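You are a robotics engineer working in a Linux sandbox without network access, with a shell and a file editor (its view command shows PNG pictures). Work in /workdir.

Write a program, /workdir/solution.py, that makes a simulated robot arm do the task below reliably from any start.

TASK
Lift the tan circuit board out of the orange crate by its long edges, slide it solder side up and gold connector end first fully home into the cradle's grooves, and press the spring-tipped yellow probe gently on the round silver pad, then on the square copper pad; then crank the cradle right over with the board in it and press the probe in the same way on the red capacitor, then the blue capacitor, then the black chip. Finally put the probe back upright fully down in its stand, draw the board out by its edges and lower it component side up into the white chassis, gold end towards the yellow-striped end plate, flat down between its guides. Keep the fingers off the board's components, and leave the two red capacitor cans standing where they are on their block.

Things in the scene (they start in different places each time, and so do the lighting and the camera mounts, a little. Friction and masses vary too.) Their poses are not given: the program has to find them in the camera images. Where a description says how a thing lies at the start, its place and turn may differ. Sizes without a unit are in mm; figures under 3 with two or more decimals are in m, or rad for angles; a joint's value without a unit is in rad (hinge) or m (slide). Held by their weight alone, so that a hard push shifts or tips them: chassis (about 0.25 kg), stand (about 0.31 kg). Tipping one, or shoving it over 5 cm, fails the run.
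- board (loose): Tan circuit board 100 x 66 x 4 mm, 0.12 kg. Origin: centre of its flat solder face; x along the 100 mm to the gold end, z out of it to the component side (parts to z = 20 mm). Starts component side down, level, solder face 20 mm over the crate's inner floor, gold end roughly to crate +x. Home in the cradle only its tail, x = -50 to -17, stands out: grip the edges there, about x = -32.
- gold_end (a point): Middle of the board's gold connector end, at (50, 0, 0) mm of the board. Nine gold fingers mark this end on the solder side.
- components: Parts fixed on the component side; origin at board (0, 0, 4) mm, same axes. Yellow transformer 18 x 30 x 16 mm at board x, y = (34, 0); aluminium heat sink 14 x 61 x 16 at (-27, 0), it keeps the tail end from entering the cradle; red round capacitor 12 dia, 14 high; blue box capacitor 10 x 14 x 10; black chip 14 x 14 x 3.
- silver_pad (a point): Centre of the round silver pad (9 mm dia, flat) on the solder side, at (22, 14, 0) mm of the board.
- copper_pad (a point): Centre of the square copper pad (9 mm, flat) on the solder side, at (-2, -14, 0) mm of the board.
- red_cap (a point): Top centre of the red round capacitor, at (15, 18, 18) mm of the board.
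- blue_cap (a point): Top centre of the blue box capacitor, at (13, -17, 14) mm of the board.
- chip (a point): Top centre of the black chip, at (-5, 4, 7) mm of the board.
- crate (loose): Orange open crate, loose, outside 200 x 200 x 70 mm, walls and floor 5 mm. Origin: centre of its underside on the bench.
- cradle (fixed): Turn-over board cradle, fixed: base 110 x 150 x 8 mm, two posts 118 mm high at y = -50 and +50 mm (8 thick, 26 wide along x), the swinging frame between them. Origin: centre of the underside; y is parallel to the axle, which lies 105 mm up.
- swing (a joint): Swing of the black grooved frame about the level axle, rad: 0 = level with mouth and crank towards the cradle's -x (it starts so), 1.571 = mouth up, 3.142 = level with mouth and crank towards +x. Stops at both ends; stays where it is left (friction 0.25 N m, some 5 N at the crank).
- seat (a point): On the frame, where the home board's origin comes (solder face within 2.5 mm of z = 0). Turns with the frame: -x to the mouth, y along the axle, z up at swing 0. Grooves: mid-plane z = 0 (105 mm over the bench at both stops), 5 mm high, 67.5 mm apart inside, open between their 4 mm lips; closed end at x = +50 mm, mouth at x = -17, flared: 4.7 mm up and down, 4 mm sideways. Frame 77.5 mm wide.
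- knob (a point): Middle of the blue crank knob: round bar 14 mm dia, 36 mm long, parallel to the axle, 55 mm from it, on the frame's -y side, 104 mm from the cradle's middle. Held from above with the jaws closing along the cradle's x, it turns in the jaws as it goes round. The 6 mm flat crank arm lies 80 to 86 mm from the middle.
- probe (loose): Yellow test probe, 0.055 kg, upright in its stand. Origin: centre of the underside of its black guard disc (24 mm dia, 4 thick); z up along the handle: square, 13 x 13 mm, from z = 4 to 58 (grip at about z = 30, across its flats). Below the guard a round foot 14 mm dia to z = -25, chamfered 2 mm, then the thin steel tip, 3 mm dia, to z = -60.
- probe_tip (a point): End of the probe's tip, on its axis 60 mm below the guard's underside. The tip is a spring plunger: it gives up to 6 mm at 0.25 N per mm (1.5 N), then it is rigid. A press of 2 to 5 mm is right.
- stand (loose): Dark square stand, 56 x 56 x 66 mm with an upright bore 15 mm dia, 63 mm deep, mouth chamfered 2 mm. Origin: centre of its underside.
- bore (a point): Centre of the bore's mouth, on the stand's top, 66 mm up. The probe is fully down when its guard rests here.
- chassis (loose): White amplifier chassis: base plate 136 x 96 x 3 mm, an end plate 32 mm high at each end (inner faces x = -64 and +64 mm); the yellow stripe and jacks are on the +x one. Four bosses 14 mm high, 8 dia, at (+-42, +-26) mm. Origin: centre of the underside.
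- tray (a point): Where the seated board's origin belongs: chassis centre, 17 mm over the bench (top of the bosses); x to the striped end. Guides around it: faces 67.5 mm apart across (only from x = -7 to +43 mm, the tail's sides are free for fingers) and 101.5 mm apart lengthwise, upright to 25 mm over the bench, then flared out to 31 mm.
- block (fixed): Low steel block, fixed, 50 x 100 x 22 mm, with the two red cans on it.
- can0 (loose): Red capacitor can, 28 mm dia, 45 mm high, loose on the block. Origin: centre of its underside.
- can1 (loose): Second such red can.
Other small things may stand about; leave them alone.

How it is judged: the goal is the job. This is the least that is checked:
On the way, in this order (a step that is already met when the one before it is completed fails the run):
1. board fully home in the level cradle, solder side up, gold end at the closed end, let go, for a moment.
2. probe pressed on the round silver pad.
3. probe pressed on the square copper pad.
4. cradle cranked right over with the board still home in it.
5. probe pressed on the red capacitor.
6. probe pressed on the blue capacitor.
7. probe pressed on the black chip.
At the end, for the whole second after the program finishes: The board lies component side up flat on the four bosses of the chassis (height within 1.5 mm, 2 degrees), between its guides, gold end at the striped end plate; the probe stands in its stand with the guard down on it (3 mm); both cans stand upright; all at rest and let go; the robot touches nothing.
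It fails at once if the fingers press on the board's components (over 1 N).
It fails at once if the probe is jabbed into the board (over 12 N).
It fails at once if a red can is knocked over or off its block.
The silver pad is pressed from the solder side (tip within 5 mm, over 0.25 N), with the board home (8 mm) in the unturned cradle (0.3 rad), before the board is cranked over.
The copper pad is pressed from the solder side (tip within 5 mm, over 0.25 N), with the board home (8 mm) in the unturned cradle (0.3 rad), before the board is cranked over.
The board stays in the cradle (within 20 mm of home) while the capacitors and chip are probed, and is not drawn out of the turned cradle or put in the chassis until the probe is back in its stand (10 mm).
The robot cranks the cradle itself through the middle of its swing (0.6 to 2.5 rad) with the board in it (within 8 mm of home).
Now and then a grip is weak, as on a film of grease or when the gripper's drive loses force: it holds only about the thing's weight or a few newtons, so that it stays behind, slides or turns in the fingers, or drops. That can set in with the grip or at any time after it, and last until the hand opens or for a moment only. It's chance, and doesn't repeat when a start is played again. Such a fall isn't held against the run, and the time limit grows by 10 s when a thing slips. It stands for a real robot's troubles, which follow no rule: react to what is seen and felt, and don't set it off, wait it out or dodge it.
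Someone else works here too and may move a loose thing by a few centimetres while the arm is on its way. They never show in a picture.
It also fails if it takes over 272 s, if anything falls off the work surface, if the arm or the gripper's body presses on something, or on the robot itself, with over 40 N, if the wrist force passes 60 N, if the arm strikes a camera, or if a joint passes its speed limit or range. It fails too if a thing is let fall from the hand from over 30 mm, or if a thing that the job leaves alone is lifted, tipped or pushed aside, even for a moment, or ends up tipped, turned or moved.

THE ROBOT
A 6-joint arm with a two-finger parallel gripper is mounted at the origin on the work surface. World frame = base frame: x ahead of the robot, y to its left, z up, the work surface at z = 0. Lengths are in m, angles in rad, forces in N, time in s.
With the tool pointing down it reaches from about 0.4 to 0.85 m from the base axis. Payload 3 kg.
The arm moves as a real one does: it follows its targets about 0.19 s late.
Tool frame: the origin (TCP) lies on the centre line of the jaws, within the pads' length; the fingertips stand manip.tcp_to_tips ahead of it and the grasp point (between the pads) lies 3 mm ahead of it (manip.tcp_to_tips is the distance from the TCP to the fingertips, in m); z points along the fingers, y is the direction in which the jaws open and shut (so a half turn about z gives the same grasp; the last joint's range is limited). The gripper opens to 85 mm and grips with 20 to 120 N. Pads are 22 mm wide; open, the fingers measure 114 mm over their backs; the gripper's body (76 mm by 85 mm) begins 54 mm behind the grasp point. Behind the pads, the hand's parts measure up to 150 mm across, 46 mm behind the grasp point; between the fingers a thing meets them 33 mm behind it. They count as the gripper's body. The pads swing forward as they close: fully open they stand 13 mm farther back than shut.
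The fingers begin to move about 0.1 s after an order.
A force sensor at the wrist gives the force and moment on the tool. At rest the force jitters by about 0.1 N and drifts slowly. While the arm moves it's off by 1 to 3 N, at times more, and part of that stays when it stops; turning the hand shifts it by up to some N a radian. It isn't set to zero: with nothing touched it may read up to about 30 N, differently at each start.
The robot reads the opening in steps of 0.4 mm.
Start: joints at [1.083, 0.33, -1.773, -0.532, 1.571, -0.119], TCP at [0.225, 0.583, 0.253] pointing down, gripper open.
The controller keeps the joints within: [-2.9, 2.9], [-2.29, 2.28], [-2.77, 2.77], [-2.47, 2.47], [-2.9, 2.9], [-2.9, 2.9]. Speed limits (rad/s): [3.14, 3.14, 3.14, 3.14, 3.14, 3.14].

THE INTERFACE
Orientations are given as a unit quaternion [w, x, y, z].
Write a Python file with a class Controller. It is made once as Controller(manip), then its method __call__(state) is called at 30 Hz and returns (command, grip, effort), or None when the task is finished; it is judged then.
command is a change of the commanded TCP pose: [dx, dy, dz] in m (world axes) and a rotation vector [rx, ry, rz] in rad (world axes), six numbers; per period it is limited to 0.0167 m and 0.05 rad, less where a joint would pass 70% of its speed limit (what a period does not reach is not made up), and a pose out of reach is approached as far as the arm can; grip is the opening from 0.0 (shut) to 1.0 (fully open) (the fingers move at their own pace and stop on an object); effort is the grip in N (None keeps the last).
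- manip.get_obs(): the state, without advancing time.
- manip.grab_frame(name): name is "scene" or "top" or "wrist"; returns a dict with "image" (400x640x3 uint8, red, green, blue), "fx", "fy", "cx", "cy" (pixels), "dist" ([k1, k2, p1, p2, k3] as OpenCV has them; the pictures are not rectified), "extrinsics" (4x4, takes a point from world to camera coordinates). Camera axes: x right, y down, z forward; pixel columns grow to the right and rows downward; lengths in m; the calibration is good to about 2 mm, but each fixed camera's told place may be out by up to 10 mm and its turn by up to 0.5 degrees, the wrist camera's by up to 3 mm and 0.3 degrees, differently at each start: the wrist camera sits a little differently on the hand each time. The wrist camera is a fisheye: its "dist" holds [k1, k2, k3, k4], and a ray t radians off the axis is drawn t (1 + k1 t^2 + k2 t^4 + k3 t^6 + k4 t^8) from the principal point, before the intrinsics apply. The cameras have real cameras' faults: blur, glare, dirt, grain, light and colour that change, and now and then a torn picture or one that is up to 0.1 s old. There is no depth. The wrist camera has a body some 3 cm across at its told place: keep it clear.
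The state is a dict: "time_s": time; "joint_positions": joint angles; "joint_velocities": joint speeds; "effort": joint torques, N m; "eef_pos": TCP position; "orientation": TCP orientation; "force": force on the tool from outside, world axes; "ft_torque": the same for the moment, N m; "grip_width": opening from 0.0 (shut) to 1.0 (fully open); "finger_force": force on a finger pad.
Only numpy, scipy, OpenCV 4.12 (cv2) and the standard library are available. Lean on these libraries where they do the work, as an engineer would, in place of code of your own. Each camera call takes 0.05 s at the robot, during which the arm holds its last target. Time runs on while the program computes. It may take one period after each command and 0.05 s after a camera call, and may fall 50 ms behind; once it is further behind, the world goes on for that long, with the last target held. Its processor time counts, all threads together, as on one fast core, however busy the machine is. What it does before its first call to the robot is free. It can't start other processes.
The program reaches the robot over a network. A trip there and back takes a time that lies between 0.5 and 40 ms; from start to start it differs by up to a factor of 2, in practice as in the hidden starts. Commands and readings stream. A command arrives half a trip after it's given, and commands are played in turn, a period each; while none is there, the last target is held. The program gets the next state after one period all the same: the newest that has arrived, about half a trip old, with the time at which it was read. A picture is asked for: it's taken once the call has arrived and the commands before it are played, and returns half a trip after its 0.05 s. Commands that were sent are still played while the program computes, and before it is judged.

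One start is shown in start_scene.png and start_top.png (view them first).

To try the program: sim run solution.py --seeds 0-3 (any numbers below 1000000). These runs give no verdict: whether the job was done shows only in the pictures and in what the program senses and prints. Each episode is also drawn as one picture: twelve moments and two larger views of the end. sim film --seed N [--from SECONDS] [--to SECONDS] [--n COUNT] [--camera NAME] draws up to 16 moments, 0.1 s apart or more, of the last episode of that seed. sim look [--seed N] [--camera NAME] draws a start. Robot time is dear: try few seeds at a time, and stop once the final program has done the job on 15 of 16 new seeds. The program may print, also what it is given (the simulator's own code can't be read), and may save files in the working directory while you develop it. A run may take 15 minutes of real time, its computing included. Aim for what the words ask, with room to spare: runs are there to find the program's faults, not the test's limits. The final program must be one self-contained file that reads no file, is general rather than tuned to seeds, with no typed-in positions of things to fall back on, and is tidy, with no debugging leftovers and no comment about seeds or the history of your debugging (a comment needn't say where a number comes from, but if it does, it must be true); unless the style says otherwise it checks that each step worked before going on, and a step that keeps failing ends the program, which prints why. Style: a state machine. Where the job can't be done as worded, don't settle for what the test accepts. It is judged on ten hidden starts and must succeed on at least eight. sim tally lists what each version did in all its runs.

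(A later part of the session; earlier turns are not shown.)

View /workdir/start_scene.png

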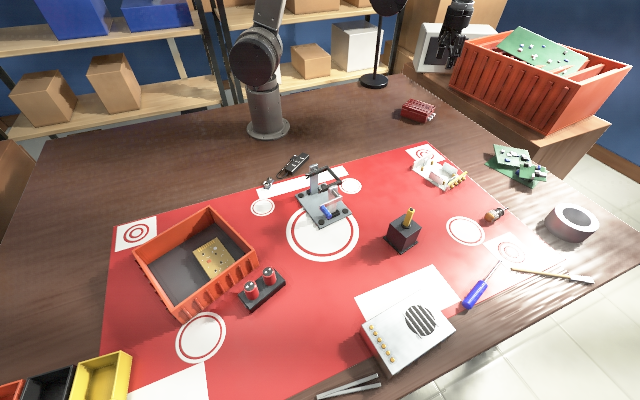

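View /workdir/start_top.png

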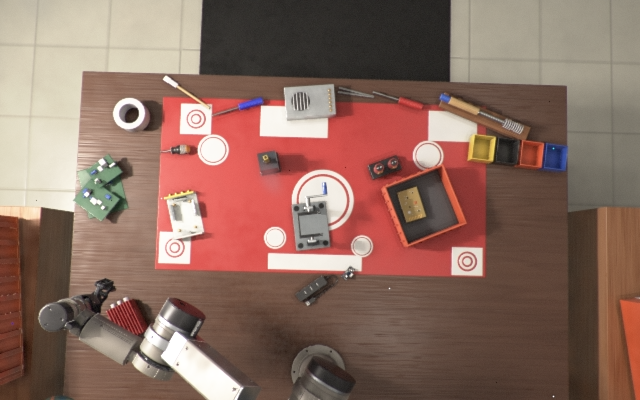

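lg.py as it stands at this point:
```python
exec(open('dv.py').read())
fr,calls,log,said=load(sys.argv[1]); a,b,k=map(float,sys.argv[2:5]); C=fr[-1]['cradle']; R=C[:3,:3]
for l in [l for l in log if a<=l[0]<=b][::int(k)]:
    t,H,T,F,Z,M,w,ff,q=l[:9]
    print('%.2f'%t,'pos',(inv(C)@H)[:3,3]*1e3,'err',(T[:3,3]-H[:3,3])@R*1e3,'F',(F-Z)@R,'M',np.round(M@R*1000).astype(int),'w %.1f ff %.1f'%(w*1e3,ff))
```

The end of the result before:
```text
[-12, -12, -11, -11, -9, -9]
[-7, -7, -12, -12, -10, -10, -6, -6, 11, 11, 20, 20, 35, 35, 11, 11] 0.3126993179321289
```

```bash
cd /workdir && cat > ex1.sh <<'E'
# usage: sh ex1.sh seed "PLAN"
cp dev.py exp$1.py; echo "PLANS = [$2]" >> exp$1.py; sed "s#'q/%d'#'q/$1_%d'#" inj.py >> exp$1.py
sim run exp$1.py --seeds $1 > out$1.txt 2>&1
E
rm -rf q; mkdir q
sh ex1.sh 15 "(None,'press',1,1.6,6,14,'press',3)" &
sh ex1.sh 21 "(None,'insert_board',1,4.4,3,20,'pick_probe',1)" &
sh ex1.sh 19 "('noprobe','draw_board',1,3.45,4,70,'seat_board',1)" &
sh ex1.sh 22 "('probe','press',1,1.3,6,14,'press',2)" &
wait; cat out15.txt out21.txt out19.txt out22.txt
```

```text
seed 15: stopped at 111.87 s: the arm or the gripper's body pressed on something with over 40 N (arm wrist1 on cradle_c2) (111.87 s, 3.86 s of it while the program computed)
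  peaks (forces smoothed over 0.04 s; joint_speed as a share of its limit): {'wrist_N': 15.54, 'joint_speed': 0.55}
  printed:
    PLAN (None, 'press', 1, 1.6, 6, 14, 'press', 3)
       0.0 s  survey
    data/run_4124878686
       0.2 s  calibrate
      10.3 s  pick_board
      19.5 s  pick_board: the thing slipped out of the fingers
      19.5 s  seek_board
      25.6 s  pick_board
      36.3 s  insert_board
      45.0 s  check_board_home
      46.2 s  pick_probe
      52.4 s  press
    INJECT 53.9833 [0.5  0.12 0.23]
      54.6 s  press: the thing slipped out of the fingers
      54.6 s  seek_probe
      60.0 s  recover_probe
      63.0 s  recover_probe: there is no room for a slanted grip on the probe
      63.0 s  drag_probe
      76.7 s  recover_probe
      86.7 s  stow_probe
      87.1 s  stow_probe: the thing slipped out of the fingers
      87.1 s  seek_probe
      93.8 s  recover_probe
     106.1 s  stow_probe
seed 15 drawn, picture: /workdir/pics/film_53_15.png
1 run
seed 21: ran (76.0 s, 1.72 s of it while the program computed)
  peaks (forces smoothed over 0.04 s; joint_speed as a share of its limit): {'wrist_N': 17.22, 'joint_speed': 0.46}
  printed:
    PLAN (None, 'insert_board', 1, 4.4, 3, 20, 'pick_probe', 1)
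       0.0 s  survey
    data/run_4123712231
       0.2 s  calibrate
      13.2 s  pick_board
      20.4 s  insert_board
    INJECT 24.7667 [ 0.48 -0.27  0.23]
      25.6 s  insert_board: the thing slipped out of the fingers
      25.6 s  seek_board
      30.4 s  pick_board
      34.7 s  check_swing
      37.9 s  check_swing: the cradle stands at 0.68 rad
      37.9 s  crank
      42.6 s  crank: the thing slipped out of the fingers
      42.6 s  check_swing
      45.2 s  check_swing: the cradle stands at 0.69 rad
      45.2 s  crank
      49.9 s  crank: the thing slipped out of the fingers
      49.9 s  check_swing
      52.5 s  check_swing: the cradle stands at 0.69 rad
      52.5 s  crank
      57.2 s  crank: the thing slipped out of the fingers
      57.2 s  check_swing
      59.8 s  check_swing: the cradle stands at 0.69 rad
      59.8 s  crank
      64.6 s  crank: the thing slipped out of the fingers
      64.6 s  check_swing
      67.2 s  check_swing: the cradle stands at 0.69 rad
      67.2 s  crank
      71.9 s  crank: the thing slipped out of the fingers
      71.9 s  check_swing
      74.5 s  check_swing: the cradle stands at 0.69 rad
      74.5 s  giving up, check_swing keeps failing: the cradle stands at 0.69 rad
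seed 21 drawn, picture: /workdir/pics/film_50_21.png
1 run
seed 19: ran (65.86 s, 2.01 s of it while the program computed)
  peaks (forces smoothed over 0.04 s; joint_speed as a share of its limit): {'wrist_N': 24.45, 'joint_speed': 0.46}
  printed:
    PLAN ('noprobe', 'draw_board', 1, 3.45, 4, 70, 'seat_board', 1)
       0.0 s  survey
    data/run_4124871415
       0.2 s  calibrate
      10.4 s  pick_board
      20.6 s  insert_board
      31.1 s  check_board_home
      32.2 s  crank
      43.8 s  check_swing
      46.4 s  check_board_home
      49.2 s  draw_board
    INJECT 52.675 [0.57 0.09 0.11]
      58.4 s  draw_board: the board did not come with the fingers
      58.4 s  draw_board
      64.5 s  seat_board
seed 19 drawn, picture: /workdir/pics/film_51_19.png
1 run
seed 22: ran (108.73 s, 1.32 s of it while the program computed)
  peaks (forces smoothed over 0.04 s; joint_speed as a share of its limit): {'wrist_N': 4.51, 'joint_speed': 0.53}
  printed:
    PLAN ('probe', 'press', 1, 1.3, 6, 14, 'press', 2)
       0.0 s  survey
    data/run_4125296215
       0.2 s  calibrate
      10.5 s  pick_probe
      16.1 s  press
    INJECT 17.475 [0.63 0.12 0.23]
      18.1 s  press: the thing slipped out of the fingers
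      18.1 s  seek_probe
      23.8 s  recover_probe
      26.7 s  recover_probe: the probe does not lie there
      26.7 s  seek_probe
      40.0 s  recover_probe
      43.1 s  recover_probe: the probe does not lie there
      43.1 s  seek_probe
      56.3 s  recover_probe
      59.2 s  recover_probe: the probe does not lie there
      59.2 s  seek_probe
      72.3 s  recover_probe
      75.3 s  recover_probe: the probe does not lie there
      75.3 s  seek_probe
      88.5 s  recover_probe
      91.3 s  recover_probe: the probe does not lie there
      91.3 s  seek_probe
     104.4 s  recover_probe
     107.3 s  recover_probe: the probe does not lie there
     107.3 s  giving up, recover_probe keeps failing: the probe does not lie there
seed 22 drawn, picture: /workdir/pics/film_52_22.png
1 run
```

```bash
cd /workdir && python lg.py 4123712231 40.5 42.8 4; python lg.py 4124878686 85.9 87.3 3;  python - <<'E'
exec(open('dv.py').read())
fr,calls,log,said=load('4124878686'); print(full(fr[-1]['cradle']))
for l in log[-170::20]: print('%.1f'%l[0],full(l[1]),l[8])
for c in calls:
    if c[0]=='recover_probe' and c[4][1]>0.7: print(fr[c[1][0]]['t'],full(c[4][0]),c[4][1])
L=lambda f: label(f['f']['image'][...,::-1].copy(),'%.1f %s'%(f['t'],f['who']))
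ims=[L(f) for f in fr if f['t']>77 and f['who']=='recover_probe'][:3]
fr,calls,log,said=load('4123712231')
ims+=[L(f) for f in fr if f['t']>34][:3]
fr,calls,log,said=load('4125296215')
ims+=[L(f) for f in fr if f['t']>19][1:7]
tile(ims,3)
E
```

View /workdir/m.png

View /workdir/pics/film_53_15.png

```text
40.52 pos [ -42.91 -103.95  146.82] err [ 0.22 -0.05 -1.24] F [-0.03 -0.   -0.51] M [-169  298 -240] w 36.2 ff 0.0
40.66 pos [ -42.79 -104.12  145.89] err [ 0.1   0.12 -0.31] F [0.01 0.12 0.19] M [-177  290 -242] w 36.2 ff 0.0
40.79 pos [ -42.8  -104.13  145.69] err [ 0.11  0.13 -0.11] F [-0.24  0.03  0.05] M [-169  286 -240] w 36.2 ff 0.0
40.92 pos [ -42.8  -104.14  145.64] err [ 0.11  0.14 -0.06] F [-0.12 -0.04 -0.04] M [-178  292 -233] w 24.1 ff 0.0
41.06 pos [ -42.79 -104.12  145.61] err [ 0.1   0.12 -0.03] F [-0.01 -0.03  0.13] M [-182  296 -225] w 13.9 ff 0.0
41.19 pos [ -42.8  -104.13  145.62] err [ 0.11  0.13 -0.04] F [-0.09 -0.08  0.13] M [-167  283 -247] w 13.9 ff 0.0
41.33 pos [ -42.8  -104.13  145.63] err [ 0.11  0.13 -0.05] F [-0.19  0.07  0.23] M [-194  285 -247] w 13.9 ff 0.0
41.46 pos [ -42.8  -104.13  145.62] err [ 0.11  0.13 -0.04] F [-0.12  0.06  0.15] M [-162  291 -232] w 13.5 ff 0.0
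41.59 pos [ -42.8  -104.13  145.62] err [-0.4   0.13 -0.68] F [-0.1   0.07  0.14] M [-179  289 -249] w 13.2 ff 0.0
41.73 pos [ -44.24 -103.14  145.23] err [-0.01 -0.86 -1.67] F [ 0.46  0.26 -0.17] M [-187  306 -253] w 12.8 ff 0.0
41.86 pos [ -45.62 -102.52  143.92] err [ 0.28 -1.48 -1.88] F [-0.2   0.1  -0.24] M [-164  298 -241] w 12.4 ff 0.0
41.99 pos [ -46.51 -103.42  143.21] err [ 0.06 -0.58 -2.85] F [ 0.03 -0.07  0.15] M [-192  305 -239] w 12.4 ff 0.0
42.12 pos [ -47.02 -103.81  141.67] err [-0.57 -0.19 -3.19] F [-0.16  0.2  -0.39] M [-173  303 -249] w 12.1 ff 0.0
42.26 pos [ -47.7  -103.99  139.84] err [-1.03 -0.01 -3.44] F [0.08 0.17 0.57] M [-177  273 -248] w 11.7 ff 0.0
42.39 pos [ -48.55 -104.05  137.8 ] err [-1.32  0.05 -3.71] F [0.71 0.29 0.19] M [-177  302 -257] w 11.3 ff 0.0
42.52 pos [ -49.52 -104.08  135.58] err [-1.46  0.08 -4.03] F [0.31 0.3  0.01] M [-170  288 -230] w 11.3 ff 0.0
42.66 pos [ -50.36 -104.4   134.32] err [0.58 0.31 0.67] F [ 5.63  7.17 15.38] M [1266 -847 -271] w 11.0 ff 6.5
42.79 pos [ -50.37 -104.32  134.22] err [0.59 0.23 0.77] F [-0.01  0.23 -0.29] M [-161  282 -250] w 27.8 ff 0.0
85.90 pos [-138.07   58.67   29.6 ] err [-0.05 -0.29 -2.18] F [ 0.15 -0.01 -0.  ] M [-304 -207 -140] w 25.9 ff 0.0
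86.00 pos [-138.07   58.66   28.71] err [-0.05 -0.29 -1.49] F [ 0.27 -0.17  0.02] M [-307 -215 -112] w 25.9 ff 0.0
86.10 pos [-138.06   58.68   28.11] err [-0.05 -0.3  -0.89] F [0.04 0.23 0.02] M [-290 -210 -139] w 25.9 ff 0.0
86.20 pos [-138.07   58.68   27.83] err [-0.05 -0.3  -0.61] F [ 0.1   0.13 -0.18] M [-299 -213 -140] w 25.9 ff 0.0
86.30 pos [-138.07   58.68   27.73] err [-0.05 -0.3  -0.51] F [0.02 0.04 0.1 ] M [-310 -229 -118] w 25.9 ff 0.0
86.40 pos [-138.06   58.67   27.71] err [-0.05 -0.29 -0.49] F [-0.05 -0.16 -0.01] M [-297 -215 -137] w 25.9 ff 0.0
86.50 pos [-138.06   58.67   27.71] err [-0.05 -0.29 -0.48] F [-0.1  -0.01  0.04] M [-296 -205 -116] w 13.9 ff 0.0
86.60 pos [-138.09   58.59   27.79] err [-0.03 -0.22 -0.57] F [-0.18  0.08  2.17] M [-209  -91 -143] w 11.3 ff 50.6
86.70 pos [-138.09   58.59   27.8 ] err [-0.03 -0.21  1.14] F [-0.06  0.1   2.15] M [-203  -81 -131] w 11.3 ff 50.6
86.80 pos [-138.08   58.6    27.79] err [-0.04 -0.23  9.56] F [-0.01 -0.28 -0.12] M [-295 -227 -136] w 12.4 ff 16.4
86.90 pos [-138.13   58.3    30.66] err [ 0.02  0.07 20.96] F [-0.09 -0.39 -1.29] M [-324 -227 -119] w 12.8 ff 1.3
87.00 pos [-138.08   58.58   38.34] err [-0.03 -0.2  32.08] F [0.31 0.17 0.38] M [-277 -234 -120] w 12.8 ff 0.7
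87.10 pos [-138.25   57.64   51.49] err [0. 0. 0.] F [ 1.25 -0.55 -0.16] M [-296 -224 -124] w 9.5 ff 0.0
87.20 pos [-138.46   56.12   67.12] err [  0.21   1.52 -15.63] F [-2.24  0.27  3.19] M [-275  -86 -115] w 9.5 ff 0.0
87.30 pos [-137.05   56.59   63.88] err [ -1.2    1.05 -12.39] F [-0.35  0.27  0.75] M [-254 -253 -148] w 21.6 ff 0.0
(466.0 81.5 0.0 r [ 0.    0.   91.81])
106.0 (412.1 -57.4 26.9 r [-179.99  -21.14 -102.87]) [-0.14  0.78 -2.57 -1.74  1.2   1.66]
106.7 (414.7 -57.8 68.7 r [-179.82  -21.13 -102.93]) [-0.14  0.56 -2.58 -1.54  1.2   1.66]
107.3 (412.8 -57.5 209.3 r [ 179.86  -21.15 -102.81]) [-0.14 -0.07 -2.45 -0.77  1.2   1.66]
108.0 (425.9 -41.9 233.2 r [-179.57  -15.6  -102.81]) [-0.14 -0.12 -2.38 -0.68  1.3   1.65]
108.7 (470.0 19.9 231.8 r [ 179.94    6.74 -102.7 ]) [-0.17 -0.04 -2.31 -0.71  1.69  1.62]
109.3 (520.3 115.4 234.8 r [-179.39   36.48 -102.52]) [-0.16  0.16 -2.31 -0.96  2.21  1.65]
110.0 (544.5 215.1 234.1 r [-179.01   62.32 -102.3 ]) [-0.07  0.63 -2.31 -1.66  2.63  1.9 ]
110.7 (545.4 260.6 232.4 r [-179.35   73.13 -102.43]) [-0.01  1.   -2.12 -2.17  2.78  2.22]
111.4 (543.7 262.9 230.3 r [ 179.61   74.51 -103.01]) [-0.01  1.04 -2.09 -2.21  2.8   2.25]
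61.5917 (461.6 -31.4 13.9 r [150.21 -86.54 105.27]) 0.7242990654205608
61.5917 (461.6 -31.5 14.0 r [151.58 -86.46 103.91]) 0.7242990654205608
61.5917 (461.6 -31.4 14.0 r [152.   -86.42 103.48]) 0.7242990654205608
61.5917 (461.6 -31.4 14.0 r [151.09 -86.56 104.38]) 0.7289719626168224
61.5917 (461.6 -31.4 14.1 r [151.89 -86.49 103.62]) 0.7242990654205608
78.6917 (405.3 -88.0 13.9 r [-166.46  -84.1    63.72]) 0.8128654970760234
78.6917 (405.3 -88.1 13.9 r [-165.41  -84.03   62.66]) 0.8245614035087719
78.6917 (405.3 -88.1 14.0 r [-170.23  -84.24   67.46]) 0.8011695906432749
78.6917 (405.3 -88.1 14.0 r [-168.56  -84.14   65.81]) 0.8362573099415205
78.6917 (405.2 -88.1 14.4 r [-169.53  -83.59   66.72]) 0.8176470588235294
95.25 (405.6 -87.2 13.0 r [159.81 -85.24  97.39]) 0.8837209302325582
95.25 (405.6 -87.2 13.1 r [159.32 -85.25  97.87]) 0.8837209302325582
95.25 (405.6 -87.2 13.1 r [159.81 -85.23  97.39]) 0.8837209302325582
95.25 (405.6 -87.2 13.1 r [159.9  -85.21  97.3 ]) 0.8837209302325582
95.25 (405.6 -87.2 13.2 r [159.73 -85.14  97.49]) 0.8837209302325582
```

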